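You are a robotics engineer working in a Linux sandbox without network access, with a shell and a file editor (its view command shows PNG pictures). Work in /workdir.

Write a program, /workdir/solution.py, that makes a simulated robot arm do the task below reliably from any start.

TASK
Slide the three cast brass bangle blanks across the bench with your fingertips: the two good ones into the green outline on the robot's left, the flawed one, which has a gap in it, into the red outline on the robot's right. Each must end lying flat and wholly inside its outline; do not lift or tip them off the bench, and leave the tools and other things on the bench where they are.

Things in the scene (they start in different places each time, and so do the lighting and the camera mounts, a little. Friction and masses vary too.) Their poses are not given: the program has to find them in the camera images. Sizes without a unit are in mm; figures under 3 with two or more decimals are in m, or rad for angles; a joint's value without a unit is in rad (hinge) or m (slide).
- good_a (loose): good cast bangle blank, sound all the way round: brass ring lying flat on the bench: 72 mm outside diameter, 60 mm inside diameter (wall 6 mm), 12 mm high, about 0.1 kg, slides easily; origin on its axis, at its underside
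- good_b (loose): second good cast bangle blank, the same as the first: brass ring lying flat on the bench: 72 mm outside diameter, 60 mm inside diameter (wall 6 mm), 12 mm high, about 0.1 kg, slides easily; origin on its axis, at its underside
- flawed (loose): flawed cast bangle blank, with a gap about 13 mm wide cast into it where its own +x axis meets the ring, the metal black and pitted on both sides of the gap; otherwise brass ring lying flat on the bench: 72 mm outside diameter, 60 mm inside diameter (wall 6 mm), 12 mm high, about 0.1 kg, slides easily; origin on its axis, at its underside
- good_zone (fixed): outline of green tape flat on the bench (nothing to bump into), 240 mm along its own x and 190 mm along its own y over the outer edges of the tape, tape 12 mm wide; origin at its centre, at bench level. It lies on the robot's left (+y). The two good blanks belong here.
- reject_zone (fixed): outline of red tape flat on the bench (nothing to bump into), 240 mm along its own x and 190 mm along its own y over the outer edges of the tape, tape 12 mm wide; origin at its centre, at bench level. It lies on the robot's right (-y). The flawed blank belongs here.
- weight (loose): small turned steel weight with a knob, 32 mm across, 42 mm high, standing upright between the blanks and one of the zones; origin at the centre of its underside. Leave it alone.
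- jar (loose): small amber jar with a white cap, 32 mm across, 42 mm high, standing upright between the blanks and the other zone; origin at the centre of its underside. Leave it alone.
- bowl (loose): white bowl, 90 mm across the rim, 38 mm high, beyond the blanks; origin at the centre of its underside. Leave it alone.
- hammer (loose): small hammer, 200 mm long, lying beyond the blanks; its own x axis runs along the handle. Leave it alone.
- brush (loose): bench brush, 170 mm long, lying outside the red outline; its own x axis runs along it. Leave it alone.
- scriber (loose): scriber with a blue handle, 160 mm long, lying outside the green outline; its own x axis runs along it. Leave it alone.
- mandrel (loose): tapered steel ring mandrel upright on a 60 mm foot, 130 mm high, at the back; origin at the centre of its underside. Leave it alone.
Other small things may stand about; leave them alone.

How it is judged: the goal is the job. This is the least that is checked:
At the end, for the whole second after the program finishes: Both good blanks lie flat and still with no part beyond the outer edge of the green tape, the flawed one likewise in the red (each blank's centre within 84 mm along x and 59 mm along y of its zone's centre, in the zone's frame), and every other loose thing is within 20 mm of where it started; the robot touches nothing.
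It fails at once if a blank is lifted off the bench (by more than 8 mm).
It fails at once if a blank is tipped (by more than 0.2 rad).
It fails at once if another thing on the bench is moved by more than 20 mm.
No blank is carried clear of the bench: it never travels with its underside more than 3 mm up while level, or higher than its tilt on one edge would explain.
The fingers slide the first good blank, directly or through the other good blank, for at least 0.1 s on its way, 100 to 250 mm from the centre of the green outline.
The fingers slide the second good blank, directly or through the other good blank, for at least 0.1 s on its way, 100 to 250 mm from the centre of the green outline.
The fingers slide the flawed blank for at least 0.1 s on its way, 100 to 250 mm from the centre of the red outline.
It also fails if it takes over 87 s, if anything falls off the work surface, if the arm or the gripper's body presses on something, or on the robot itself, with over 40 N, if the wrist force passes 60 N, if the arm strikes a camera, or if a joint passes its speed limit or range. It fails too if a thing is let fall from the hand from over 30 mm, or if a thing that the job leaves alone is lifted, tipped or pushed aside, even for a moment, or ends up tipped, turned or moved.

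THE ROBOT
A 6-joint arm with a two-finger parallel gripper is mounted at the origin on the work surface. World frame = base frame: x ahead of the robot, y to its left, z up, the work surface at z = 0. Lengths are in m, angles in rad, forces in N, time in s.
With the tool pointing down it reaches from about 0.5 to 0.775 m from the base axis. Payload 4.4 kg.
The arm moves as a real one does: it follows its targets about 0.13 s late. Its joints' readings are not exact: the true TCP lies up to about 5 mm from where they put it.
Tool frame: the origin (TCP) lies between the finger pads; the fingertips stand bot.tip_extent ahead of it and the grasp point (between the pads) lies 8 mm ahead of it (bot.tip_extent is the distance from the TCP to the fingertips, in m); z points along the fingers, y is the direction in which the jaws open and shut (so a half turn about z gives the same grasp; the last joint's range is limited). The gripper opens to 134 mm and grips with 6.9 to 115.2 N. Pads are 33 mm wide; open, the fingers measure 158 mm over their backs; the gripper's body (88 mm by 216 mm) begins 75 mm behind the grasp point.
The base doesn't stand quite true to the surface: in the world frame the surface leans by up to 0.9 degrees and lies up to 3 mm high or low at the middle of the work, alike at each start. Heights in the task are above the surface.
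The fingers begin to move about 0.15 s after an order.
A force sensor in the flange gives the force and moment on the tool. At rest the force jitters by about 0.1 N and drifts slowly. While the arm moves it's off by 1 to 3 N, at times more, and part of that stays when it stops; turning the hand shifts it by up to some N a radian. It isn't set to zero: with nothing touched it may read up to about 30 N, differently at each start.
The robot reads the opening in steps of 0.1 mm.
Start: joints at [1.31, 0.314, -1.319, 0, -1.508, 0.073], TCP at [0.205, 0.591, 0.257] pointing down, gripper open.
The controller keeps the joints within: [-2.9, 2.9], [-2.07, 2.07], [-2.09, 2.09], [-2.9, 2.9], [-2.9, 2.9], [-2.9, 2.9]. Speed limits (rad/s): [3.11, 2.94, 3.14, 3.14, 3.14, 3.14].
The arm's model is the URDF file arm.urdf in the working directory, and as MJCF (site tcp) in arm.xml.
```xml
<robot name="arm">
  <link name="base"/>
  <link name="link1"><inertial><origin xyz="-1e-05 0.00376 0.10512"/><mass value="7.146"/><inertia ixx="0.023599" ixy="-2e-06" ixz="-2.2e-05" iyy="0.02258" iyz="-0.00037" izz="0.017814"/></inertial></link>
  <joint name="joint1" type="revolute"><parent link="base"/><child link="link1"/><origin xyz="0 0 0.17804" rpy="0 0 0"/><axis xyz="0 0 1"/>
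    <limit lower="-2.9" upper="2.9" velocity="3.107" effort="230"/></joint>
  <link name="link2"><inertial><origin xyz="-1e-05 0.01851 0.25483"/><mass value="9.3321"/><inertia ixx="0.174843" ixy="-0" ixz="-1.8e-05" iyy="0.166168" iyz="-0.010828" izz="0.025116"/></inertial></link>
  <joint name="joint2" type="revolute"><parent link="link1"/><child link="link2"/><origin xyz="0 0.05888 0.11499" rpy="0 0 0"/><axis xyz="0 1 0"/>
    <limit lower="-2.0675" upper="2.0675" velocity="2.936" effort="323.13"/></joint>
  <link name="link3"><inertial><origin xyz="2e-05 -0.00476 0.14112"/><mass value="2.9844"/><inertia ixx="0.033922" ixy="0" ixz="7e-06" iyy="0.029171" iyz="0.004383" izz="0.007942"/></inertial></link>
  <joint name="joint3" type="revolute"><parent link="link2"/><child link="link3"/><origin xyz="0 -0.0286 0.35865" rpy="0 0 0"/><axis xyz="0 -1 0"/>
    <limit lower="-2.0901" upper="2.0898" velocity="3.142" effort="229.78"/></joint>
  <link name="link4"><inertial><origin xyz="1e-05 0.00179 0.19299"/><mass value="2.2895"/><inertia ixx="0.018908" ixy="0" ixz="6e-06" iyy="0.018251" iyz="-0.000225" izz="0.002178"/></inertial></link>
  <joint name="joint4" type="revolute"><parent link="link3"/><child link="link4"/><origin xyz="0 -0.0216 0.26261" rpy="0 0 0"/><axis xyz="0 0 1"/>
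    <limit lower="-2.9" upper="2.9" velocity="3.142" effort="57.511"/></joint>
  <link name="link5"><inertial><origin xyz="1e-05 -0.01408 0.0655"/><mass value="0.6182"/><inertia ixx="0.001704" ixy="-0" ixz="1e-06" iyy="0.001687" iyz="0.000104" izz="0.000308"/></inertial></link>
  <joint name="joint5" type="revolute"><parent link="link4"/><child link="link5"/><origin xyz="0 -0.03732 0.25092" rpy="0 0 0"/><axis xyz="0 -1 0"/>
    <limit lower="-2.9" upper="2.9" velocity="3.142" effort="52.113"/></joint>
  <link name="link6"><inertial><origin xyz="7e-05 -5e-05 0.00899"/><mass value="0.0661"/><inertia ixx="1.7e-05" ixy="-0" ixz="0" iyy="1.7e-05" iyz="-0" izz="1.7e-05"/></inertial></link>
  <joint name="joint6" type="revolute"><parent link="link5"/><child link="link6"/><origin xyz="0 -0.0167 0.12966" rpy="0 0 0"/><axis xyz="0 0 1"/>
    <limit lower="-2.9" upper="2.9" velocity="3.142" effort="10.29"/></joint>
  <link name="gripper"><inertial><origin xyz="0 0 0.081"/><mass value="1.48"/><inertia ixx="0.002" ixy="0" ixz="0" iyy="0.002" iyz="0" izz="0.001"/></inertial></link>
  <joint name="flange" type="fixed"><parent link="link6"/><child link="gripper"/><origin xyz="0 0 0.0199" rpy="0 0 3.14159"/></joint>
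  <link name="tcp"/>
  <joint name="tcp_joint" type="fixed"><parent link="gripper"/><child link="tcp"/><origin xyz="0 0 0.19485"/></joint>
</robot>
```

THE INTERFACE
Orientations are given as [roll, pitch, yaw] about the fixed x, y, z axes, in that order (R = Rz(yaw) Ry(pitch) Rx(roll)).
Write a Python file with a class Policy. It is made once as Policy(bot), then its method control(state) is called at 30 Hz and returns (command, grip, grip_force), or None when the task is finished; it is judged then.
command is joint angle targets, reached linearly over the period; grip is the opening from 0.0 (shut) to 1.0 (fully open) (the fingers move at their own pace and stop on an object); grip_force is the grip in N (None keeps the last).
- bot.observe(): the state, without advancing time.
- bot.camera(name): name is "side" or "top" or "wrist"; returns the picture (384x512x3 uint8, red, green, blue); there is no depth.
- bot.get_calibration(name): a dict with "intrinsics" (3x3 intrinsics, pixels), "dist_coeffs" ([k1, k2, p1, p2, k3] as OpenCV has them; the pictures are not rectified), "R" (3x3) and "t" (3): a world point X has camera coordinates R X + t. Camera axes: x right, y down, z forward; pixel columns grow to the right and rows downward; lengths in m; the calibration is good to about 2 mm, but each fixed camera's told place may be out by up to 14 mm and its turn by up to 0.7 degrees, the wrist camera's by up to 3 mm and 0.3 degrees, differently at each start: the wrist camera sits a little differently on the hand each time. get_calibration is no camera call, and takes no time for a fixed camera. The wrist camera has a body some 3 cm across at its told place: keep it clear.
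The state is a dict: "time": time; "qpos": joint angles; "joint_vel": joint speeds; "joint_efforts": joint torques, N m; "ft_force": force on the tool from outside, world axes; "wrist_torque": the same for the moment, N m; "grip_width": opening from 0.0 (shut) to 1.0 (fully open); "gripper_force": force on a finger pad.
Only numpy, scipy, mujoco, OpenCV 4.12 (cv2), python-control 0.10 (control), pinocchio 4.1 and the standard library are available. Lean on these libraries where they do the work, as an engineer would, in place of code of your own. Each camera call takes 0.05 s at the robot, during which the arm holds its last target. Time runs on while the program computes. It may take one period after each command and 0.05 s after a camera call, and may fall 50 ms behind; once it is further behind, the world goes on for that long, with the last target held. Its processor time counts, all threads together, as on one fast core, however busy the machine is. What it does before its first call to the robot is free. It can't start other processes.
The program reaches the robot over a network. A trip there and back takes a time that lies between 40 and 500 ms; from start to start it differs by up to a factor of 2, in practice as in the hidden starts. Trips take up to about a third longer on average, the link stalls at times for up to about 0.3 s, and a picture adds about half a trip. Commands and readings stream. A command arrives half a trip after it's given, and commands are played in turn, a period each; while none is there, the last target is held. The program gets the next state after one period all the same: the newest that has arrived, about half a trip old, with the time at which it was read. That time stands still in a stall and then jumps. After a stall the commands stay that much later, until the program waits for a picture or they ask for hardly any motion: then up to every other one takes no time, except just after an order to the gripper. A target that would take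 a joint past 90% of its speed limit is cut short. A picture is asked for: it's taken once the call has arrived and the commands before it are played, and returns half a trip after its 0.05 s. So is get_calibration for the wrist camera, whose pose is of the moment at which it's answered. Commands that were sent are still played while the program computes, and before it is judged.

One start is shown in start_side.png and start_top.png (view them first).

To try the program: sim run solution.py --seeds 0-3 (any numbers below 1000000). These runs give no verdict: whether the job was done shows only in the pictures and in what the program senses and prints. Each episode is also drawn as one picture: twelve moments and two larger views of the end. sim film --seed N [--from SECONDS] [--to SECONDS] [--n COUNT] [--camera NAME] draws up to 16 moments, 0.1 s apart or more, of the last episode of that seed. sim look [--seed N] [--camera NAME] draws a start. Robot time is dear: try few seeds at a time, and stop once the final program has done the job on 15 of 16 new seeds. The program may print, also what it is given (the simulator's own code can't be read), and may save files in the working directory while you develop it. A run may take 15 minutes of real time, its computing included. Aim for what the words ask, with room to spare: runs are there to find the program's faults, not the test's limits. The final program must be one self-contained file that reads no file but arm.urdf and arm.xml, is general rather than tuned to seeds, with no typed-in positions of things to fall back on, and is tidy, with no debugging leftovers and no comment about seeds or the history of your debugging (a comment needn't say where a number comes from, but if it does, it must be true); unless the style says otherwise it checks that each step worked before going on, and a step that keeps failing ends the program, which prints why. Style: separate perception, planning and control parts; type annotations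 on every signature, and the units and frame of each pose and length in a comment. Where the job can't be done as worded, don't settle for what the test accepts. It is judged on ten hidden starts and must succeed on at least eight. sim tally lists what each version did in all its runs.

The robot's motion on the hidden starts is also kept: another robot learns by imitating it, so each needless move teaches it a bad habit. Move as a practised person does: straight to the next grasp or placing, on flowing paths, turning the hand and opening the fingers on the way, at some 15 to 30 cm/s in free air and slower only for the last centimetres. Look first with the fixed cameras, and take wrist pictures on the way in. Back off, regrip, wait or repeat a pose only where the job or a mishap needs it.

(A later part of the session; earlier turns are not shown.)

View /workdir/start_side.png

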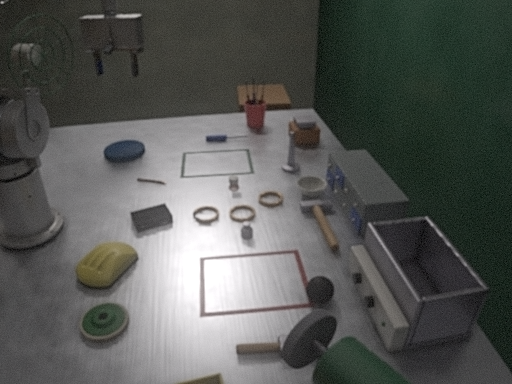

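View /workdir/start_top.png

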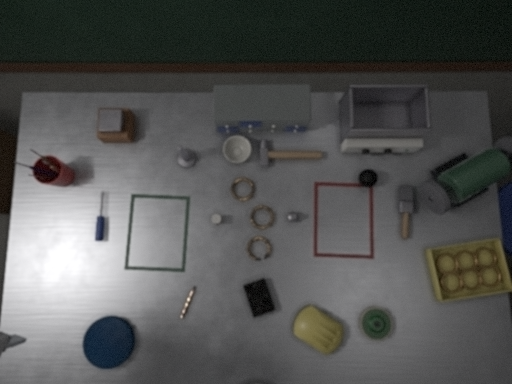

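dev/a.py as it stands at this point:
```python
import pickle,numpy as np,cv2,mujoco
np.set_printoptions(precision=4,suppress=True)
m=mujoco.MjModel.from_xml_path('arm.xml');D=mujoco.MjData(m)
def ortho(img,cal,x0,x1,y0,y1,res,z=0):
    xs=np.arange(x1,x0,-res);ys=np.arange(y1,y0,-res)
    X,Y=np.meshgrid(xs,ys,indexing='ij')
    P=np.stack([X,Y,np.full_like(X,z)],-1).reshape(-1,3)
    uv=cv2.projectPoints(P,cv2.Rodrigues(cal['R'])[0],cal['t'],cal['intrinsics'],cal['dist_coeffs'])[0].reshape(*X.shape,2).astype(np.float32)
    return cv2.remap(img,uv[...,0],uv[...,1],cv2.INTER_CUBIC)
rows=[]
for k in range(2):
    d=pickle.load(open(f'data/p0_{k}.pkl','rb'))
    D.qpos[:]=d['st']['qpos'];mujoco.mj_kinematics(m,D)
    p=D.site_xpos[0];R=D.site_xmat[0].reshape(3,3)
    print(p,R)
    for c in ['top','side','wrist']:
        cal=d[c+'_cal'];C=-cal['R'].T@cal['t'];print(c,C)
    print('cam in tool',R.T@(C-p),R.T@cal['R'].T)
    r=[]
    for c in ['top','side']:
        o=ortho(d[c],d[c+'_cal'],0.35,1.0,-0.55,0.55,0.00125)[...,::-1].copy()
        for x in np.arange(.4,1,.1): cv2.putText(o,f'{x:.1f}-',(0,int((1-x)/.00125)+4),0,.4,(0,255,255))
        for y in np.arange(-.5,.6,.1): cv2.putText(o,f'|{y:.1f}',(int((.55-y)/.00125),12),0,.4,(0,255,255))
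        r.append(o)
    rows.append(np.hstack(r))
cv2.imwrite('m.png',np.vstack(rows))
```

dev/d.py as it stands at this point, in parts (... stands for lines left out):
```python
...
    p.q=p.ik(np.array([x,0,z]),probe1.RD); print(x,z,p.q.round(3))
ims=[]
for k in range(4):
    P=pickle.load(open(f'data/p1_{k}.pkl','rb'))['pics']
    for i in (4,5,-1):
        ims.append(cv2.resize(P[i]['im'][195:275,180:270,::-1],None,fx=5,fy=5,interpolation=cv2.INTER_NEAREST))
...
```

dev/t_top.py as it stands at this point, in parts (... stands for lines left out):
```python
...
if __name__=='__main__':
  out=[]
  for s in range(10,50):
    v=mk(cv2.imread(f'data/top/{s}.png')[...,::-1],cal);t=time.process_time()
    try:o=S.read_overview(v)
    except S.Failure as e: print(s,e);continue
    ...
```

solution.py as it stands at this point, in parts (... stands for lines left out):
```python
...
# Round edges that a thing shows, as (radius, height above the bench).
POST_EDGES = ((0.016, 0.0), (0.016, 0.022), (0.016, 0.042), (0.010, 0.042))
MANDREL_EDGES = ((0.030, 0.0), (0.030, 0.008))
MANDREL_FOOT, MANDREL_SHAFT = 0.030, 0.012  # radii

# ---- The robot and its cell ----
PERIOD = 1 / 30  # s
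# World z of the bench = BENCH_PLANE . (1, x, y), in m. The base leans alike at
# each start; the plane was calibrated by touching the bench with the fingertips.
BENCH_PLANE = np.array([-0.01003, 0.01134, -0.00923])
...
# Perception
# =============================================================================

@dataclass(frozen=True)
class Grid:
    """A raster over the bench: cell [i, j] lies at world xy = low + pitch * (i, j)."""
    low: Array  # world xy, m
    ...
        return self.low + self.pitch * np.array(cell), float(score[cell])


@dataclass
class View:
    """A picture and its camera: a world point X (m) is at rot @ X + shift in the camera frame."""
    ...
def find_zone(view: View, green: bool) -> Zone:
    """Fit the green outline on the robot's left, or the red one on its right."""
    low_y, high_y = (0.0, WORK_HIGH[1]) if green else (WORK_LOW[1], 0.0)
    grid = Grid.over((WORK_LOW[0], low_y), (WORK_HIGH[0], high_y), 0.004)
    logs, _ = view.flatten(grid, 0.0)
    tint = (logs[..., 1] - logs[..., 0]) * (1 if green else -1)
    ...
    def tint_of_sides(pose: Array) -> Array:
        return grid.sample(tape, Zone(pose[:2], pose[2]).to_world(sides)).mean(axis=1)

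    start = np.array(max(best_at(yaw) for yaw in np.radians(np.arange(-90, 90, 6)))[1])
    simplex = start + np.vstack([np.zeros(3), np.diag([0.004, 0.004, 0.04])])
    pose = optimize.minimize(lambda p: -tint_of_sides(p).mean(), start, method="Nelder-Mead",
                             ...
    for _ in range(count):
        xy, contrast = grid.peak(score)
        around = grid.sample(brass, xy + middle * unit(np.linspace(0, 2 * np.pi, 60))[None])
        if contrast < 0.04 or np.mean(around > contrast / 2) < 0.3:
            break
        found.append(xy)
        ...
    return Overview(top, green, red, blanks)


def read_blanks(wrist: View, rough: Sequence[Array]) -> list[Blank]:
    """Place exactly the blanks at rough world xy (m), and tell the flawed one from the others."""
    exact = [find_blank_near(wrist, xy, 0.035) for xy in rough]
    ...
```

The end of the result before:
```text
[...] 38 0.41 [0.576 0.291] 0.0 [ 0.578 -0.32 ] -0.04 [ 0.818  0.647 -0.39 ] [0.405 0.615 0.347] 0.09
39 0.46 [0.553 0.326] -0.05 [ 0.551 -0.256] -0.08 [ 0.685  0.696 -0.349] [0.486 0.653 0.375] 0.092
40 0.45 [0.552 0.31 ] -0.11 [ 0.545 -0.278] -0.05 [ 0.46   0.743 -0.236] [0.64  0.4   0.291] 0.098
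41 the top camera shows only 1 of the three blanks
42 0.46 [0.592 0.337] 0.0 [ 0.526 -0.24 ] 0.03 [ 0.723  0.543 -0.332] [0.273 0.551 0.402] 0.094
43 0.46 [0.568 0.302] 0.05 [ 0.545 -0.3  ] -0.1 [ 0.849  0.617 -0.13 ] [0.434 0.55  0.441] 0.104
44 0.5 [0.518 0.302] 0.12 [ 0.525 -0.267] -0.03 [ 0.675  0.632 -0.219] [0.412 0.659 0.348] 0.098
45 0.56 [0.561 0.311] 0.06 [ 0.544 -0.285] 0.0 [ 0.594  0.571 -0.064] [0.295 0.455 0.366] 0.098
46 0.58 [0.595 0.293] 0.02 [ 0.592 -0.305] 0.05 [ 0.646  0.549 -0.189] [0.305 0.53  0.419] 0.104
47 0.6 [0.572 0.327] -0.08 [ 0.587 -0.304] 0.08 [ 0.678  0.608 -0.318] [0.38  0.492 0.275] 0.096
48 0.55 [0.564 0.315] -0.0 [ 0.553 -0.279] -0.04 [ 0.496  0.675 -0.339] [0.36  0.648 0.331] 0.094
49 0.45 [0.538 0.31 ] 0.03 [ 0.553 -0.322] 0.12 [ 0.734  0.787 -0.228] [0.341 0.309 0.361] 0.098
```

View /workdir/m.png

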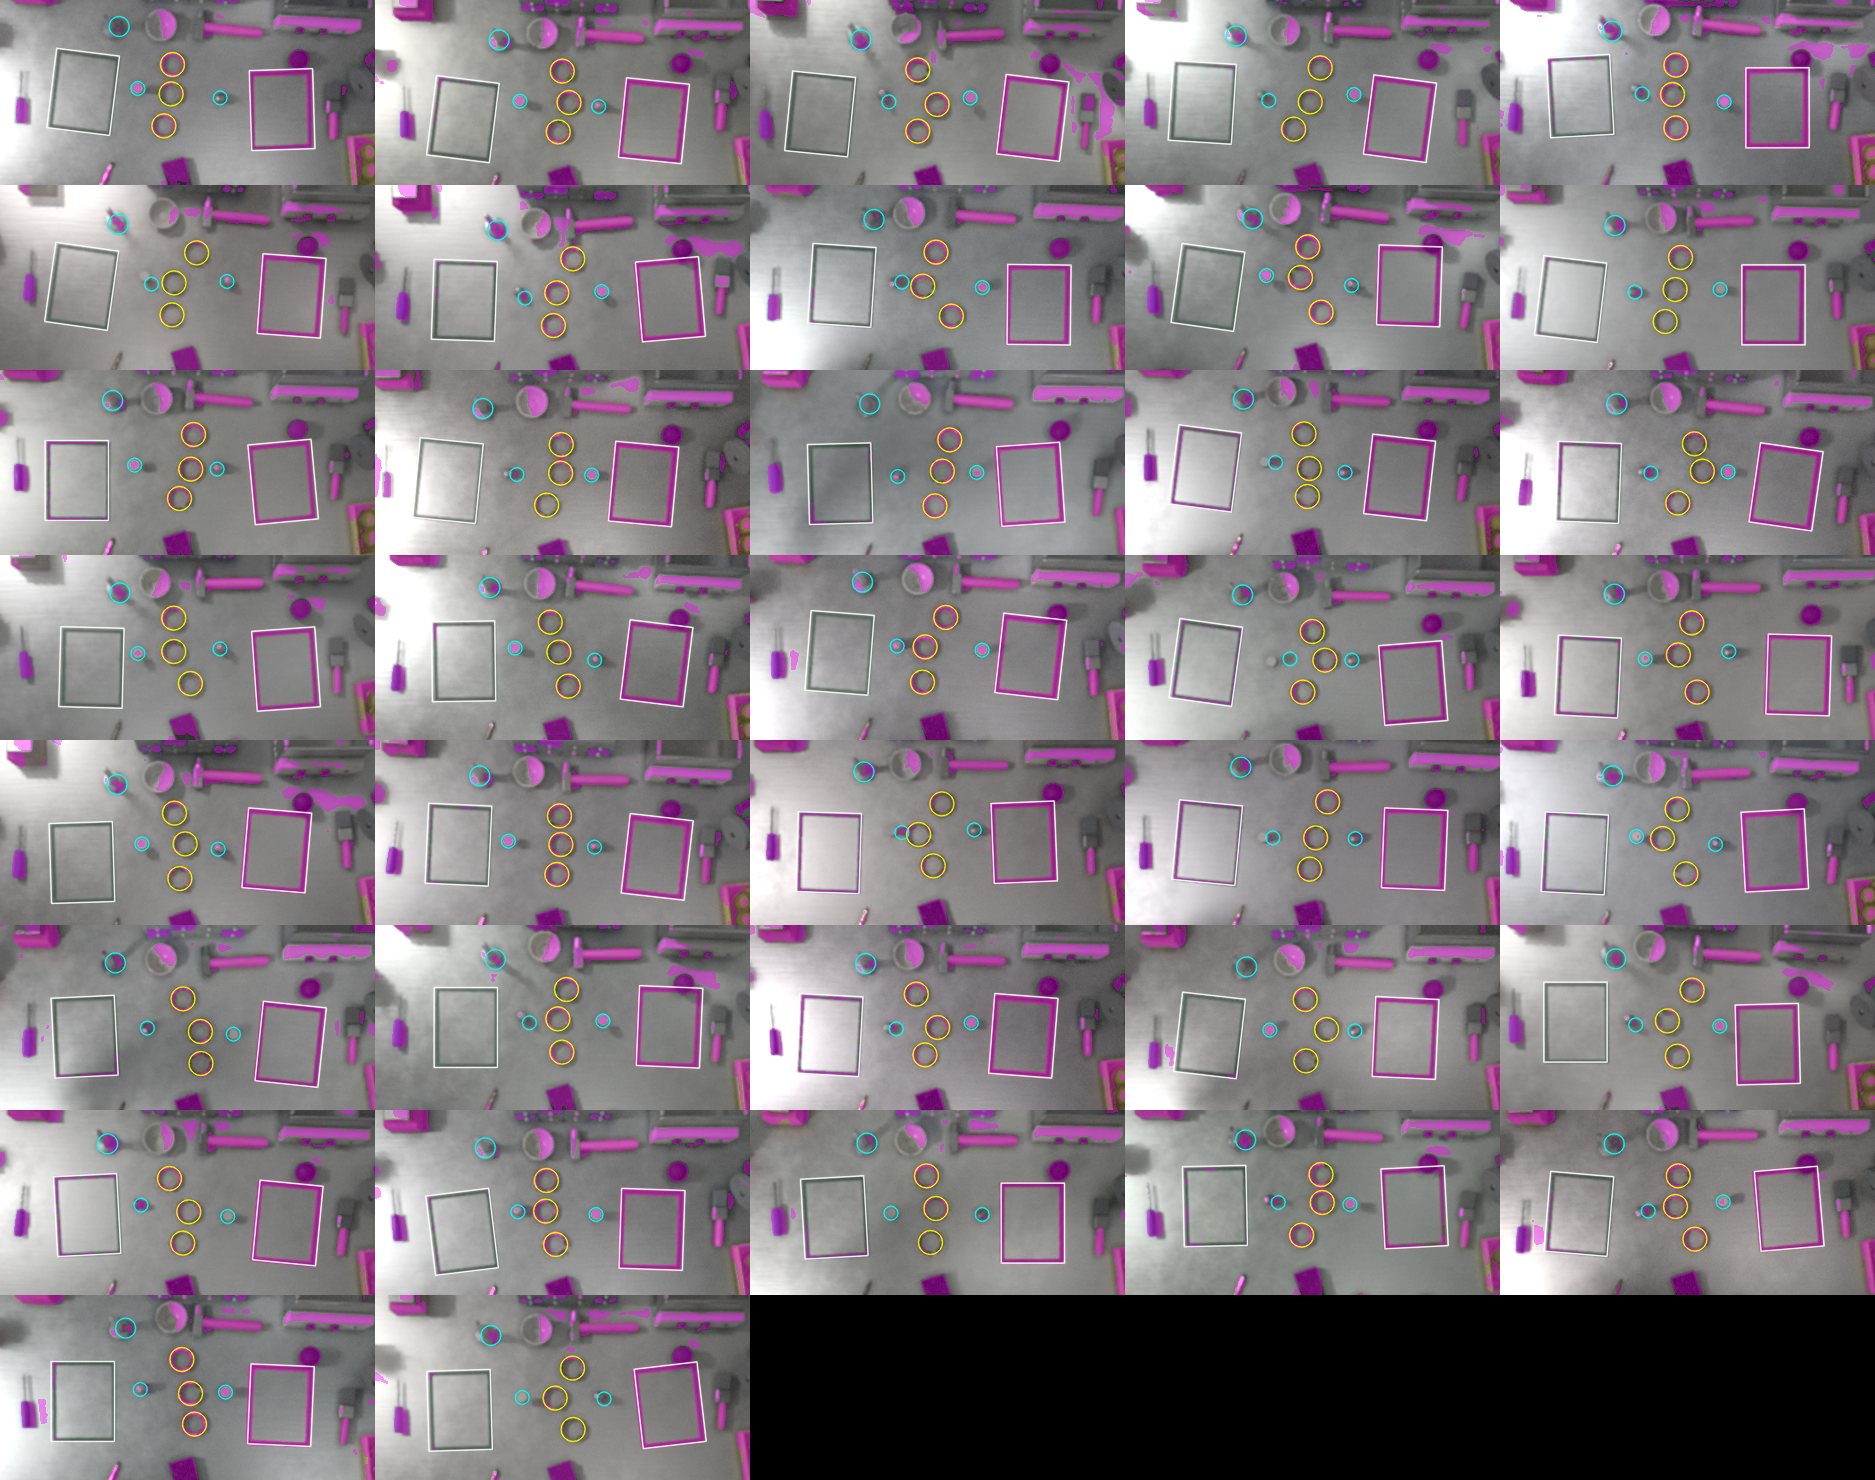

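```bash
cd /workdir; python - <<'E'
s=open('solution.py').read()
def rep(a,b):
    global s
    assert s.count(a)==1,a
    s=s.replace(a,b)
rep("contrast < 0.04 or","contrast < 0.015 or")
rep("MANDREL_FOOT, MANDREL_SHAFT = 0.030, 0.012  # radii\n","""MANDREL_FOOT, MANDREL_SHAFT = 0.030, 0.012  # radii
BOWL_EDGES = ((0.045, 0.038),)
BOWL_RADIUS = 0.040  # between the rim and the narrower foot that a blank would meet
HAMMER_HEAD = (0.032, 0.012)  # a capsule across the handle's end: half length, radius
""")
rep("(WORK_HIGH[0], high_y), 0.004)","(WORK_HIGH[0], high_y), 0.006)")
rep("np.arange(-90, 90, 6)","np.arange(-90, 90, 9)")
rep('''@dataclass
class Overview:''','''def find_hammer_heads(view: View, low: Array, high: Array) -> Array:
    """World xy (m) along where a head would lie at either end of the wooden handle.

    The steel head hardly shows against the bench, but the handle does. It is looked
    for between two world xy corners (m).
    """
    grid = Grid.over(low, high, 0.003)
    logs = cv2.GaussianBlur(view.flatten(grid, 0.015)[0], (0, 0), 1.0)
    warmth = logs[..., 0] - logs[..., 2]
    labels, count = ndimage.label(warmth - np.median(warmth) > 0.12)
    if count == 0:
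        return np.empty((0, 2))
    handle = grid.points()[labels == 1 + np.argmax(np.bincount(labels.ravel())[1:])]
    centre = handle.mean(axis=0)
    along, across = np.linalg.svd((handle - centre).T @ (handle - centre))[2]
    extent = (handle - centre) @ along
    half_length, radius = HAMMER_HEAD
    return np.array([centre + end * along + side * across
                     for end in (extent.min() - radius, extent.max() + radius)
                     for side in np.linspace(-half_length, half_length, 7)])


@dataclass
class Overview:''')
i=s.index("def read_blanks(")
s=s[:i]+'''def read_blanks(overview: Overview, wrist: View) -> list[Blank]:
    """Place the blanks exactly from a wrist view, and tell the flawed one from the others."""
    rough = overview.blanks
    exact = [find_blank_near(wrist, xy, 0.035) for xy in rough]
    if any(xy is None for xy in exact) or np.ptp(np.subtract(exact, rough), axis=0).max() > 0.015:
        raise Failure("the wrist camera does not show the blanks where the top camera did")
    scores = [(soundness(wrist, xy) + soundness(overview.view, top_xy)) / 2
              for xy, top_xy in zip(exact, rough)]
    worst, second, _ = sorted(scores)
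    if second - worst < 0.2:
        raise Failure(f"cannot tell which blank has the gap (soundness {np.round(scores, 2)})")
    return [Blank(xy, score == worst) for xy, score in zip(exact, scores)]


def read_scene(overview: Overview, wrist: View) -> Scene:
    """Join the two views: the blanks, as the wrist camera places them, anchor the top view."""
    blanks = read_blanks(overview, wrist)
    centres = np.array([blank.xy for blank in blanks])
    offset = (centres - overview.blanks).mean(axis=0)
    top = overview.view.with_scene_moved(offset)
    green, red = (Zone(zone.centre + offset, zone.yaw) for zone in (overview.green, overview.red))
    near, far, middle = centres[:, 0].min(), centres[:, 0].max(), centres[:, 1].mean()  # world x, x, y

    # One post stands between the blanks and each outline; the rest lies beyond the blanks.
    posts = []
    for low_y, high_y in ((middle, green.centre[1] - 0.08), (red.centre[1] + 0.08, middle)):
        xy, fit = find_round_thing((top, wrist), np.array([near, low_y]), np.array([far, high_y]),
                                   POST_EDGES, centres)
        if fit < 0.1:
            raise Failure("cannot find the jar and the weight")
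        posts.append(xy)
    low, high = np.array([far + 0.04, red.centre[1]]), np.array([far + 0.18, green.centre[1]])
    bowl, _ = find_round_thing((top,), low, high, BOWL_EDGES, centres)
    mandrel, _ = find_round_thing((top,), np.array([low[0], middle + 0.13]), high,
                                  MANDREL_EDGES, centres)
    discs = [(bowl, BOWL_RADIUS), (mandrel, MANDREL_FOOT), *((xy, POST_RADIUS) for xy in posts),
             *((xy, HAMMER_HEAD[1]) for xy in find_hammer_heads(top, low, high))]

    grid = Grid.over(WORK_LOW, WORK_HIGH, 0.003)
    points = grid.points()
    clutter = find_clutter(top, grid)
    for zone in (green, red):
        clutter &= zone.overhang(points) > TAPE_WIDTH
    for xy in (*centres, *posts):  # known already, together with their shadows
        clutter &= length(points - xy) > 0.05
    free_radius = np.min([ndimage.distance_transform_edt(~clutter, grid.pitch),
                          *(length(points - xy) - radius for xy, radius in discs)], axis=0)
    return Scene(blanks, green, red, mandrel, grid, free_radius.astype(np.float32))


# =============================================================================
# Planning
# =============================================================================

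SLIDE_HEIGHT = 0.005  # of the fingertips above the bench, m
TRAVEL_HEIGHT = 0.080  # clears the posts, and lifts the gripper's body over the mandrel, m
SURVEY_HEIGHT = 0.210  # from here one wrist picture holds all the blanks and both posts, m
LEAD = 0.011  # how far the fingertips run ahead of the centre of the blank they draw, m
GOOD_SLOTS = np.array([[-0.047, 0.0], [0.047, 0.0]])  # green zone's frame, m
WANTED_GAP, LEAST_GAP = 0.032, 0.006  # from a blank to things to leave alone, m
WANTED_BLANK_GAP, NUDGE_GAP = 0.020, 0.010  # from a blank to another, m
FREE_SPEED, SLIDE_SPEED, DIP_SPEED = 0.28, 0.17, 0.05  # m/s
ACCELERATION = 0.6  # m/s^2


@dataclass
class Slide:
    """One blank's way into its outline."""
    blank: Blank
    track: Array  # of the blank's centre, world xy, m


def bezier(controls: Array, count: int) -> Array:
    """`count` points on each Bezier curve with control points (..., k, dim), in their frame."""
    degree = controls.shape[-2] - 1
    order, u = np.arange(degree + 1), np.linspace(0, 1, count)[:, None]
    return special.comb(degree, order) * u ** order * (1 - u) ** (degree - order) @ controls


def tracks_between(start: Array, goal: Array, shapes: Array, count: int = 32) -> Array:
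    """Curves in world xy (m) from start to goal.

    A row of `shapes` holds the two inner control points, each as an angle (rad)
    off the straight line and a share of its length.
    """
    chord = goal - start
    heading, span = np.arctan2(chord[1], chord[0]), length(chord)
    first = start + span * shapes[:, 1:2] * unit(heading + shapes[:, 0])
    second = goal - span * shapes[:, 3:4] * unit(heading + shapes[:, 2])
    return bezier(np.stack(np.broadcast_arrays(start, first, second, goal), axis=1), count)


def gaps_to_things(scene: Scene, tracks: Array) -> Array:
    """Least room (m) for the blank and the hand at each point of the tracks (world xy, m)."""
    blank_gap = scene.grid.sample(scene.free_radius, tracks) - BLANK_OUTER
    body_half = BODY_HALF + (0.0, LEAD)
    body_gap = length(np.maximum(np.abs(tracks - scene.mandrel) - body_half, 0.0)) - MANDREL_SHAFT
    return np.minimum(blank_gap, body_gap)


def shortfall(gaps: Array, wanted: float) -> Array:
    """Penalty for each track whose gaps (m) fall short of the wanted one (m)."""
    return (np.maximum(1 - gaps / wanted, 0.0) ** 3).mean(axis=-1)


def track_costs(scene: Scene, tracks: Array) -> Array:
    """Cost, as a length (m), of tracks (world xy, m): long, sharply bent or tight is dear."""
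    steps = np.diff(tracks, axis=1)
    strides = length(steps) + 1e-9
    bending = length(np.diff(steps / strides[..., None], axis=1)) ** 2 / strides[:, 1:]
    return (strides.sum(axis=1) + 0.001 * bending.sum(axis=1)
            + 4.0 * shortfall(gaps_to_things(scene, tracks), WANTED_GAP)
            + 4.0 * shortfall(length(tracks) - REACH[0], 0.012))


def crowding_costs(tracks: Array, other: Array) -> Array:
    """Cost, as a length (m), of tracks passing another blank; all in world xy (m)."""
    return 1.5 * shortfall(length(tracks - other) - 2 * BLANK_OUTER, WANTED_BLANK_GAP)


TRACK_SHAPES = np.array(list(itertools.product(
    np.radians(np.arange(-120, 121, 15)), (0.15, 0.3, 0.5),
    np.radians(np.arange(-60, 61, 20)), (0.25, 0.5))))


def goal_choices(scene: Scene) -> list[dict[Blank, Array]]:
    """The ways to give each unplaced blank a goal (world xy, m) in its outline."""
    good = [blank for blank in scene.blanks if not blank.flawed]
    slots = list(scene.green.to_world(GOOD_SLOTS))
    for blank in good:
        if blank.placed:
            slots.pop(int(np.argmin(length(slots - blank.xy))))
    waiting = [blank for blank in good if not blank.placed]
    rejects = {blank: scene.red.centre for blank in scene.blanks if blank.flawed and not blank.placed}
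    return [dict(zip(waiting, order)) | rejects for order in itertools.permutations(slots)]


def plan_next_slide(scene: Scene, hand: Array) -> Slide:
    """The first slide of the cheapest way to finish the job from the hand's world xy (m)."""
    options = []
    for goals in goal_choices(scene):
        tracks = {blank: tracks_between(blank.xy, goal, TRACK_SHAPES) for blank, goal in goals.items()}
        costs = {blank: track_costs(scene, tracks[blank]) for blank in goals}
        for order in itertools.permutations(goals):
            places, position = {blank: blank.xy for blank in scene.blanks}, hand
            total, shapes = 0.0, []
            for blank in order:
                cost = costs[blank] + sum(crowding_costs(tracks[blank], xy)
                                          for other, xy in places.items() if other is not blank)
                shapes.append(TRACK_SHAPES[np.argmin(cost)])
                total += cost.min() + 0.5 * length(blank.xy - position)
                places[blank] = position = goals[blank]
            options.append((total, order[0], goals[order[0]], shapes[0]))
    _, blank, goal, shape = min(options, key=lambda option: option[0])
    return refine_slide(scene, blank, goal, shape)


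def refine_slide(scene: Scene, blank: Blank, goal: Array, shape: Array) -> Slide:
    """Polish the shape of a blank's track to its goal (world xy, m), and check that it is safe."""
    others = [other.xy for other in scene.blanks if other is not blank]

    def cost(trial: Array) -> float:
        tracks = tracks_between(blank.xy, goal, trial[None])
        return float((track_costs(scene, tracks) + sum(crowding_costs(tracks, xy) for xy in others))[0])

    best = optimize.minimize(
        cost, shape, method="Nelder-Mead", bounds=[(-3, 3), (0.1, 0.8), (-1.5, 1.5), (0.1, 0.8)],
        options={"initial_simplex": shape + np.vstack([np.zeros(4), 0.1 * np.eye(4)]), "maxfev": 80})
    tracks = tracks_between(blank.xy, goal, best.x[None], 200)
    gaps = gaps_to_things(scene, tracks)[0]
    if gaps.min() < min(LEAST_GAP, gaps[0] - 0.002):
        raise Failure("there is no clear way from a blank to its outline")
    return Slide(blank, tracks[0])


def tip_at(xy: Array, height: float) -> Array:
    """The tips (m) at a height (m) above the bench over world xy (m)."""
    return np.concatenate([xy, np.full((*xy.shape[:-1], 1), height)], axis=-1)


def survey_tip(blanks: Sequence[Array]) -> Array:
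    """The tip (m) from which the wrist camera sees these blanks (world xy, m) beside the fingers."""
    return np.array([np.min(blanks, axis=0)[0] + 0.068, np.max(blanks, axis=0)[1] + 0.075,
                     SURVEY_HEIGHT])


def rounded(corners: Sequence[Array], radius: float) -> Array:
    """A dense path through the corners (tips, m), each rounded off over up to `radius` (m)."""
    pieces = [corners[0][None]]
    for before, corner, after in zip(corners, corners[1:], corners[2:]):
        legs = [end - corner for end in (before, after)]
        ends = [corner + leg * min(0.5, radius / (length(leg) + 1e-9)) for leg in legs]
        pieces.append(bezier(np.array([ends[0], corner, ends[1]]), 40))
    return np.vstack([*pieces, corners[-1]])


def way_up(tip: Array, held: Array | None) -> list[Array]:
    """Corners (tips, m) up to the travel height, easing off the blank at world xy `held` (m)."""
    if tip[2] > TRAVEL_HEIGHT - 0.02:
        return [tip]
    xy = tip[:2] if held is None else (tip[:2] + held) / 2
    return [tip, tip_at(xy, tip[2] + 0.008), tip_at(xy, TRAVEL_HEIGHT)]


def way_to(tip: Array, held: Array | None, goal: Array) -> Array:
    """Path (tips, m) out of the blank at world xy `held` (m), if any, to a tip in free air."""
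    return rounded([*way_up(tip, held), goal], 0.05)


def way_through(tip: Array, held: Array | None, slide: Slide, height: float) -> Array:
    """Path (tips, m) down into the slide's blank and on along its track at that height (m)."""
    start = slide.track[0]
    tangents = np.gradient(slide.track, axis=0)
    drawing = tip_at(slide.track + LEAD * tangents / length(tangents)[:, None], height)
    if tip[2] > 2 * TRAVEL_HEIGHT:
        approach = bezier(np.array([tip, tip_at(start, 1.5 * TRAVEL_HEIGHT), tip_at(start, 0.03)]), 60)
    else:
        approach = rounded([*way_up(tip, held), tip_at(start, TRAVEL_HEIGHT), tip_at(start, 0.03)], 0.05)
    dip = rounded([approach[-1], tip_at(start, height), drawing[0]], 0.003)
    return np.vstack([approach, dip, drawing])


def timed(path: Array) -> Array:
    """One tip (m) for each period along a path of tips (m), from rest to rest."""
    step = 0.001  # m
    arc = np.concatenate([[0.0], np.cumsum(length(np.diff(path, axis=0)))])
    if arc[-1] < 3 * step:
        return path[-1:]
    stations = np.linspace(0.0, arc[-1], int(arc[-1] / step) + 1)
    points = np.column_stack([np.interp(stations, arc, column) for column in path.T])
    tangents = np.gradient(points, stations, axis=0)
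    curvature = length(np.gradient(tangents, stations, axis=0)) + 1e-6

    limit = np.where(points[:, 2] > 0.022, FREE_SPEED, SLIDE_SPEED)
    limit[(points[:, 2] <= 0.022) & (tangents[:, 2] < -0.1)] = DIP_SPEED
    squared = np.minimum(limit ** 2, ACCELERATION / curvature)
    squared[[0, -1]] = 0.0
    gain = 2 * ACCELERATION * stations
    squared = np.minimum(np.minimum.accumulate(squared - gain) + gain,
                         np.minimum.accumulate((squared + gain)[::-1])[::-1] - gain)
    speed = np.sqrt(np.maximum(squared, 0.0))
    times = np.concatenate([[0.0], np.cumsum(2 * np.diff(stations) / (speed[1:] + speed[:-1]))])

    ticks = np.arange(-1, np.ceil(times[-1] / PERIOD) + 3) * PERIOD
    progress = ndimage.uniform_filter1d(np.interp(ticks, times, stations), 5, mode="nearest")
    return np.column_stack([np.interp(progress, stations, column) for column in points.T])


# =============================================================================
# Control
# =============================================================================

FORCE_LIMIT = 12.0  # change in the wrist force that counts as a knock, N
GRIP_FORCE = 20.0  # N
SETTLE_PERIODS = 5
MAX_TRIES = 3
PLACED_MARGIN = 0.015  # from a placed blank to the tape's outer edge, m


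class Arm:
    """Kinematics of the arm, in terms of the fingertips."""

    def __init__(self) -> None:
        self.model = mujoco.MjModel.from_xml_path("arm.xml")
        self.data = mujoco.MjData(self.model)
        self.site = self.model.site("tcp").id

    def tcp_pose(self, joints: Array) -> tuple[Array, Array]:
        """World position (m) and rotation of the TCP at these joint angles (rad)."""
        self.data.qpos[:] = joints
        mujoco.mj_kinematics(self.model, self.data)
        site = self.data.site(self.site)
        return site.xpos.copy(), site.xmat.reshape(3, 3).copy()

    def solve(self, position: Array, rot: Array, joints: Array) -> Array:
        """Joint angles (rad) near `joints` for a world position (m) and rotation of the TCP."""
        jacobian = np.zeros((6, 6))
        for _ in range(10):
            at, at_rot = self.tcp_pose(joints)
            error = np.concatenate([position - at, Rotation.from_matrix(rot @ at_rot.T).as_rotvec()])
            if np.abs(error).max() < 1e-5:
                if (np.abs(joints) < self.model.jnt_range[:, 1] - 0.005).all():
                    return joints
                break
            mujoco.mj_comPos(self.model, self.data)
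            mujoco.mj_jacSite(self.model, self.data, jacobian[:3], jacobian[3:], self.site)
            joints = joints + np.linalg.solve(jacobian, error)
        raise Failure(f"the arm cannot reach {np.round(position, 3)}")


class Policy:
    """Runs the job as a generator that sets one joint target for each period."""

    def __init__(self, bot: Any) -> None:
        cv2.setNumThreads(1)
        self.arm = Arm()
        self.bot = bot
        self.state: State = bot.observe()
        self.target: Array = np.array(self.state["qpos"])  # joint angles, rad
        self.held: Array | None = None  # world xy (m) of the blank round the fingertips
        self.slide_height = SLIDE_HEIGHT  # above the bench, m
        self.calibration = {name: bot.get_calibration(name) for name in ("top", "wrist")}
        position, rot = self.arm.tcp_pose(self.target)
        wrist = self.calibration["wrist"]
        # Takes points from the tool frame to the wrist camera's frame (m).
        self.mount = wrist["R"] @ rot, wrist["R"] @ position + wrist["t"]
        self.steps = self.job()

    def control(self, state: State) -> tuple[Array, float, float] | None:
        """The next joint targets (rad), opening and grip force (N); None at the end."""
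        self.state = state
        try:
            next(self.steps)
        except StopIteration:
            return None
        return self.target, 0.0, GRIP_FORCE

    # ---- Looking ----

    def look(self, name: str) -> View:
        """Take a picture with the top or the wrist camera."""
        image = np.ascontiguousarray(self.bot.camera(name))
        told = self.calibration[name]
        rot, shift, usable = told["R"], told["t"], np.ones(image.shape[:2], np.uint8)
        if name == "wrist":
            position, tool_rot = self.arm.tcp_pose(self.bot.observe()["qpos"])
            rot = self.mount[0] @ tool_rot.T
            shift = self.mount[1] - rot @ position
            cv2.fillPoly(usable, [HAND_OUTLINE], 0)
        return View(image, told["intrinsics"], told["dist_coeffs"], rot, shift, usable)

    def look_from(self, tip: Array) -> Generator[None, None, View]:
        """Go to a tip (m) in free air and take a wrist picture there."""
        if not (yield from self.follow(way_to(self.tip(), self.held, tip))):
            raise Failure("the hand struck something on its way")
        yield from self.settle()
        return self.look("wrist")

    # ---- Moving ----

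    def tip(self, joints: Array | None = None) -> Array:
        """The tip (m) at these joint angles (rad), by default those last ordered."""
        position, rot = self.arm.tcp_pose(self.target if joints is None else joints)
        point = position + self.bot.tip_extent * rot[:, 2]
        return tip_at(point[:2], point[2] - bench_z(point[:2]))

    def follow(self, path: Array, guarded: bool = True) -> Generator[None, None, bool]:
        """Move along a path of tips (m), turning the hand on the way; False if a knock stopped it."""
        self.held = None
        tips = timed(path)
        turn = Rotation.from_matrix(self.arm.tcp_pose(self.target)[1] @ HAND_DOWN.T).as_rotvec()
        resting = np.array(self.state["ft_force"])  # world axes, N
        for tip, u in zip(tips, np.linspace(1.0, 0.0, len(tips) + 1)[1:]):
            if guarded and length(self.state["ft_force"] - resting) > FORCE_LIMIT:
                return False
            rot = Rotation.from_rotvec(turn * u * u * (3 - 2 * u)).as_matrix() @ HAND_DOWN
            point = tip + (0.0, 0.0, bench_z(tip[:2]))
            self.target = self.arm.solve(point - self.bot.tip_extent * rot[:, 2], rot, self.target)
            yield
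        return True

    def settle(self) -> Generator[None, None, None]:
        """Hold the target while the arm catches up with it."""
        for _ in range(SETTLE_PERIODS):
            yield

    def withdraw(self) -> Generator[None, None, None]:
        """Lift the fingertips clear of everything on the bench."""
        yield from self.follow(rounded(way_up(self.tip(), self.held), 0.05), guarded=False)

    def recoil(self) -> Generator[None, None, None]:
        """After a knock, take the target back to where the arm is, and lift."""
        tip = self.tip(self.state["qpos"])
        if tip[2] < SLIDE_HEIGHT + 0.003 and tip[2] - self.tip()[2] < 0.002:
            self.slide_height = min(self.slide_height + 0.0015, SLIDE_HEIGHT + 0.003)
        self.target = np.array(self.state["qpos"])
        yield
        yield from self.withdraw()

    # ---- The job ----

    def job(self) -> Generator[None, None, None]:
        """Look, sort the blanks and lift the hand; print why if that cannot be done."""
        try:
            scene = yield from self.survey()
            while not all(blank.placed for blank in scene.blanks):
                slide = plan_next_slide(scene, self.tip()[:2])
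                if slide.blank.maybe_nudged:
                    yield from self.look_again(slide.blank)
                else:
                    yield from self.slide(scene, slide)
            print("Done: the good blanks are in the green outline, the flawed one in the red.")
        except Failure as failure:
            print(f"Stopped: {failure}.")
        yield from self.withdraw()
        yield from self.settle()

    def survey(self) -> Generator[None, None, Scene]:
        """Look with the top camera, then with the wrist camera on the way in."""
        overview = None
        for attempt in range(MAX_TRIES):
            try:
                overview = overview or read_overview(self.look("top"))
                aside = attempt * np.array([0.0, -0.03, 0.015])  # another view for another try, m
                wrist = yield from self.look_from(survey_tip(overview.blanks) + aside)
                return read_scene(overview, wrist)
            except Failure as failure:
                reason = failure
        raise reason

    def slide(self, scene: Scene, slide: Slide) -> Generator[None, None, None]:
        """Draw a blank along its track, and check that it has arrived."""
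        blank, zone = slide.blank, scene.zone_of(slide.blank)
        for other in scene.blanks:
            if other is not blank and not other.placed:
                other.maybe_nudged |= length(slide.track - other.xy).min() < 2 * BLANK_OUTER + NUDGE_GAP
        if (yield from self.follow(way_through(self.tip(), self.held, slide, self.slide_height))):
            self.held = find_blank_near(self.look("wrist"), self.tip()[:2], 0.022)
            if self.held is not None and zone.overhang(self.held) < -BLANK_OUTER - PLACED_MARGIN:
                blank.xy, blank.placed = self.held, True
                return
            mishap = "a blank did not come along with the fingers"
        else:
            mishap = "the fingers knocked against something"
            yield from self.recoil()
        blank.mishaps += 1
        if blank.mishaps == MAX_TRIES:
            raise Failure(f"{mishap}, at try {MAX_TRIES} of {MAX_TRIES}")
        print(f"Looking again: {mishap}.")
        yield from self.recover(scene, slide)

    def look_again(self, blank: Blank) -> Generator[None, None, None]:
        """On the way in, check the place of a blank that another has passed closely."""
        view = yield from self.look_from(tip_at(blank.xy, TRAVEL_HEIGHT))
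        xy = find_blank_near(view, blank.xy, 0.03)
        if xy is None:
            raise Failure("a blank is no longer where it lay")
        blank.xy, blank.maybe_nudged = xy, False

    def recover(self, scene: Scene, slide: Slide) -> Generator[None, None, None]:
        """After a mishap, find the slide's blank somewhere along its track."""
        blank, track = slide.blank, slide.track
        others = np.array([other.xy for other in scene.blanks if other is not blank])
        for share in (0.5, 0.0, 1.0):
            spot = track[int(share * (len(track) - 1))]
            view = yield from self.look_from(tip_at(spot - (0.03, 0.0), SURVEY_HEIGHT))
            for xy in find_blanks(view, track.min(axis=0) - 0.04, track.max(axis=0) + 0.04, 3, 0.001):
                if length(others - xy).min() > BLANK_OUTER:
                    blank.xy, blank.maybe_nudged = xy, True
                    blank.placed = scene.zone_of(blank).overhang(xy) < -BLANK_OUTER - PLACED_MARGIN
                    return
        raise Failure("a blank is lost from sight")
'''
open('solution.py','w').write(s)
E
cat > dev/t_all.py <<'E'
import sys,pickle,time,glob,numpy as np,cv2
sys.path.insert(0,'.');sys.path.insert(0,'dev');import solution as S
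from t_top import mk
def draw(sc,top,slides,extra=()):
    g=S.Grid.over((.4,-.42),(.86,.45),.00145);im=(np.exp(top.flatten(g,0.008)[0])-12);im=np.clip(im*130/np.median(im),0,255).astype(np.uint8)
    fr=sc.grid.sample(sc.free_radius,g.points());im[(fr<0.002)&(fr>-0.0005)]=(255,0,255)
    px=lambda xy:tuple(int(round(a*8)) for a in ((xy-g.low)/g.pitch)[::-1])
    for n,(sl,fl) in enumerate(slides):
        col=(255,60,60) if fl else (0,255,0)
        cv2.polylines(im,[np.array([px(p) for p in sl])],False,col,1+(n==0),16,3)
        for p in (sl[0],sl[-1]): cv2.circle(im,px(p),int(8*.036/g.pitch),col,1,16,3)
    for z in (sc.green,sc.red): cv2.polylines(im,[np.array([px(p) for p in z.to_world(S.ZONE_HALF*np.array([[1,1],[-1,1],[-1,-1],[1,-1]]))])],True,(255,255,255),1,16,3)
    return im[::-1,::-1,::-1]
def test(name,top,wrist,hand):
    t0=time.process_time();o=S.read_overview(top);t1=time.process_time()
    sc=S.read_scene(o,wrist);t2=time.process_time()
    off=np.array([b.xy for b in sc.blanks])-o.blanks
    print(name,'off',off.mean(0)*1e3,'spread',np.ptp(off,axis=0)*1e3,'sound',np.array([S.soundness(wrist,b.xy) for b in sc.blanks]),np.array([S.soundness(top,x) for x in o.blanks]),end=' ')
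    sl=[];ts=[];gs=[]
    for i in range(3):
        t=time.process_time();s=S.plan_next_slide(sc,hand);ts.append(time.process_time()-t)
        gs.append((round(1e3*S.gaps_to_things(sc,s.track[None]).min()),round(1e3*(min(S.length(s.track-b.xy).min() for b in sc.blanks if b is not s.blank)-.072))))
        sl.append((s.track,s.blank.flawed));s.blank.placed=True;s.blank.xy=hand=s.track[-1]
    print('cpu',np.array([t1-t0,t2-t1,*ts]),gs)
    return draw(sc,top.with_scene_moved(off.mean(0)),sl)
def sheet(out,n=3):
    while len(out)%n: out.append(out[0]*0)
    cv2.imwrite('m.png',np.vstack([np.hstack(out[i:i+n]) for i in range(0,len(out),n)]))
np.set_printoptions(precision=2,suppress=True,linewidth=220)
if __name__=='__main__':
    out=[]
    for k in range(4):
        P=pickle.load(open(f'data/p1_{k}.pkl','rb'))['pics']
        out.append(test(k,mk(P[0]['im'],P[0]['cal']),mk(P[4]['im'],P[4]['cal'],True),np.array([.55,.11])))
    from t_top import cal
    for s in (12,16,17,21,24,27,34,35,41,36,37):
        v=mk(cv2.imread(f'data/top/{s}.png')[...,::-1],cal)
        try: out.append(test(s,v,v,np.array([.55,.11])))
        except S.Failure as e: print(s,e)
    sheet(out)
E
python dev/t_all.py
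```

View /workdir/m.png

```text
0 off [  8.47 -20.7 ] spread [0.7 1.4] sound [0.93 0.87 0.21] [ 0.68  0.8  -0.29] cpu [0.24 0.41 0.14 0.11 0.08] [(37, 18), (28, 26), (16, 22)]
1 off [-2.97  6.13] spread [2.1 2.1] sound [0.91 0.9  0.19] [ 0.53  0.86 -0.21] cpu [0.17 0.36 0.19 0.09 0.08] [(57, 19), (28, 21), (28, 212)]
2 off [ 8.   -5.07] spread [1.4 4.2] sound [0.93 0.93 0.19] [ 0.76  0.55 -0.32] cpu [0.23 0.41 0.19 0.08 0.06] [(28, 16), (27, 22), (28, 191)]
3 off [-15.8  -6.7] spread [2.8 1.4] sound [0.9  0.93 0.27] [ 0.77  0.84 -0.26] cpu [0.17 0.36 0.15 0.08 0.06] [(30, 23), (29, 30), (28, 21)]
12 off [-0.4 -0.4] spread [1.4 2.1] sound [ 0.84  0.41 -0.35] [ 0.87  0.51 -0.36] cpu [0.16 0.36 0.23 0.13 0.09] [(29, 27), (28, 22), (14, 227)]
16 off [ 0.07 -0.4 ] spread [2.1 0. ] sound [ 0.77  0.79 -0.25] [ 0.85  0.7  -0.22] cpu [0.24 0.43 0.17 0.06 0.07] [(26, 22), (28, 22), (14, 261)]
17 off [0.53 0.07] spread [0.7 0.7] sound [ 0.65  0.74 -0.47] [ 0.67  0.7  -0.49] cpu [0.18 0.44 0.21 0.07 0.06] [(42, 18), (29, 22), (9, 172)]
21 off [-0.17 -0.17] spread [1.4 2.1] sound [ 0.64  0.57 -0.08] [ 0.63  0.49 -0.08] cpu [0.17 0.46 0.23 0.16 0.06] [(28, 24), (29, 13), (28, 22)]
24 off [0.07 0.3 ] spread [0.7 1.4] sound [ 0.66  0.5  -0.37] [ 0.64  0.45 -0.36] cpu [0.22 0.36 0.19 0.1  0.06] [(28, 14), (25, 49), (33, 22)]
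27 off [0.3 0.3] spread [2.1 1.4] sound [ 0.69  0.66 -0.08] [ 0.78  0.62 -0.12] cpu [0.18 0.4  0.2  0.11 0.07] [(28, 32), (29, 19), (28, 22)]
34 off [-0.63  0.07] spread [0.7 0.7] sound [ 0.58  0.67 -0.25] [ 0.54  0.64 -0.25] cpu [0.17 0.39 0.17 0.11 0.07] [(28, 25), (24, 114), (42, 22)]
35 off [-0.4   0.07] spread [1.4 0.7] sound [ 0.53  0.62 -0.47] [ 0.51  0.64 -0.5 ] cpu [0.2  0.45 0.19 0.09 0.06] [(31, 39), (29, 12), (28, 250)]
41 off [-0.17 -0.4 ] spread [0.7 0. ] sound [ 0.68 -0.19  0.49] [ 0.66 -0.19  0.47] cpu [0.17 0.39 0.19 0.13 0.08] [(29, 23), (16, 29), (28, 22)]
36 off [-0.4  -0.17] spread [1.4 2.1] sound [ 0.78  0.58 -0.33] [ 0.76  0.57 -0.34] cpu [0.19 0.5  0.2  0.08 0.06] [(26, 26), (29, 122), (28, 22)]
37 off [0.07 0.53] spread [1.4 0.7] sound [ 0.65  0.52 -0.19] [ 0.6   0.51 -0.17] cpu [0.23 0.43 0.14 0.09 0.05] [(29, 25), (28, 38), (29, 22)]
```

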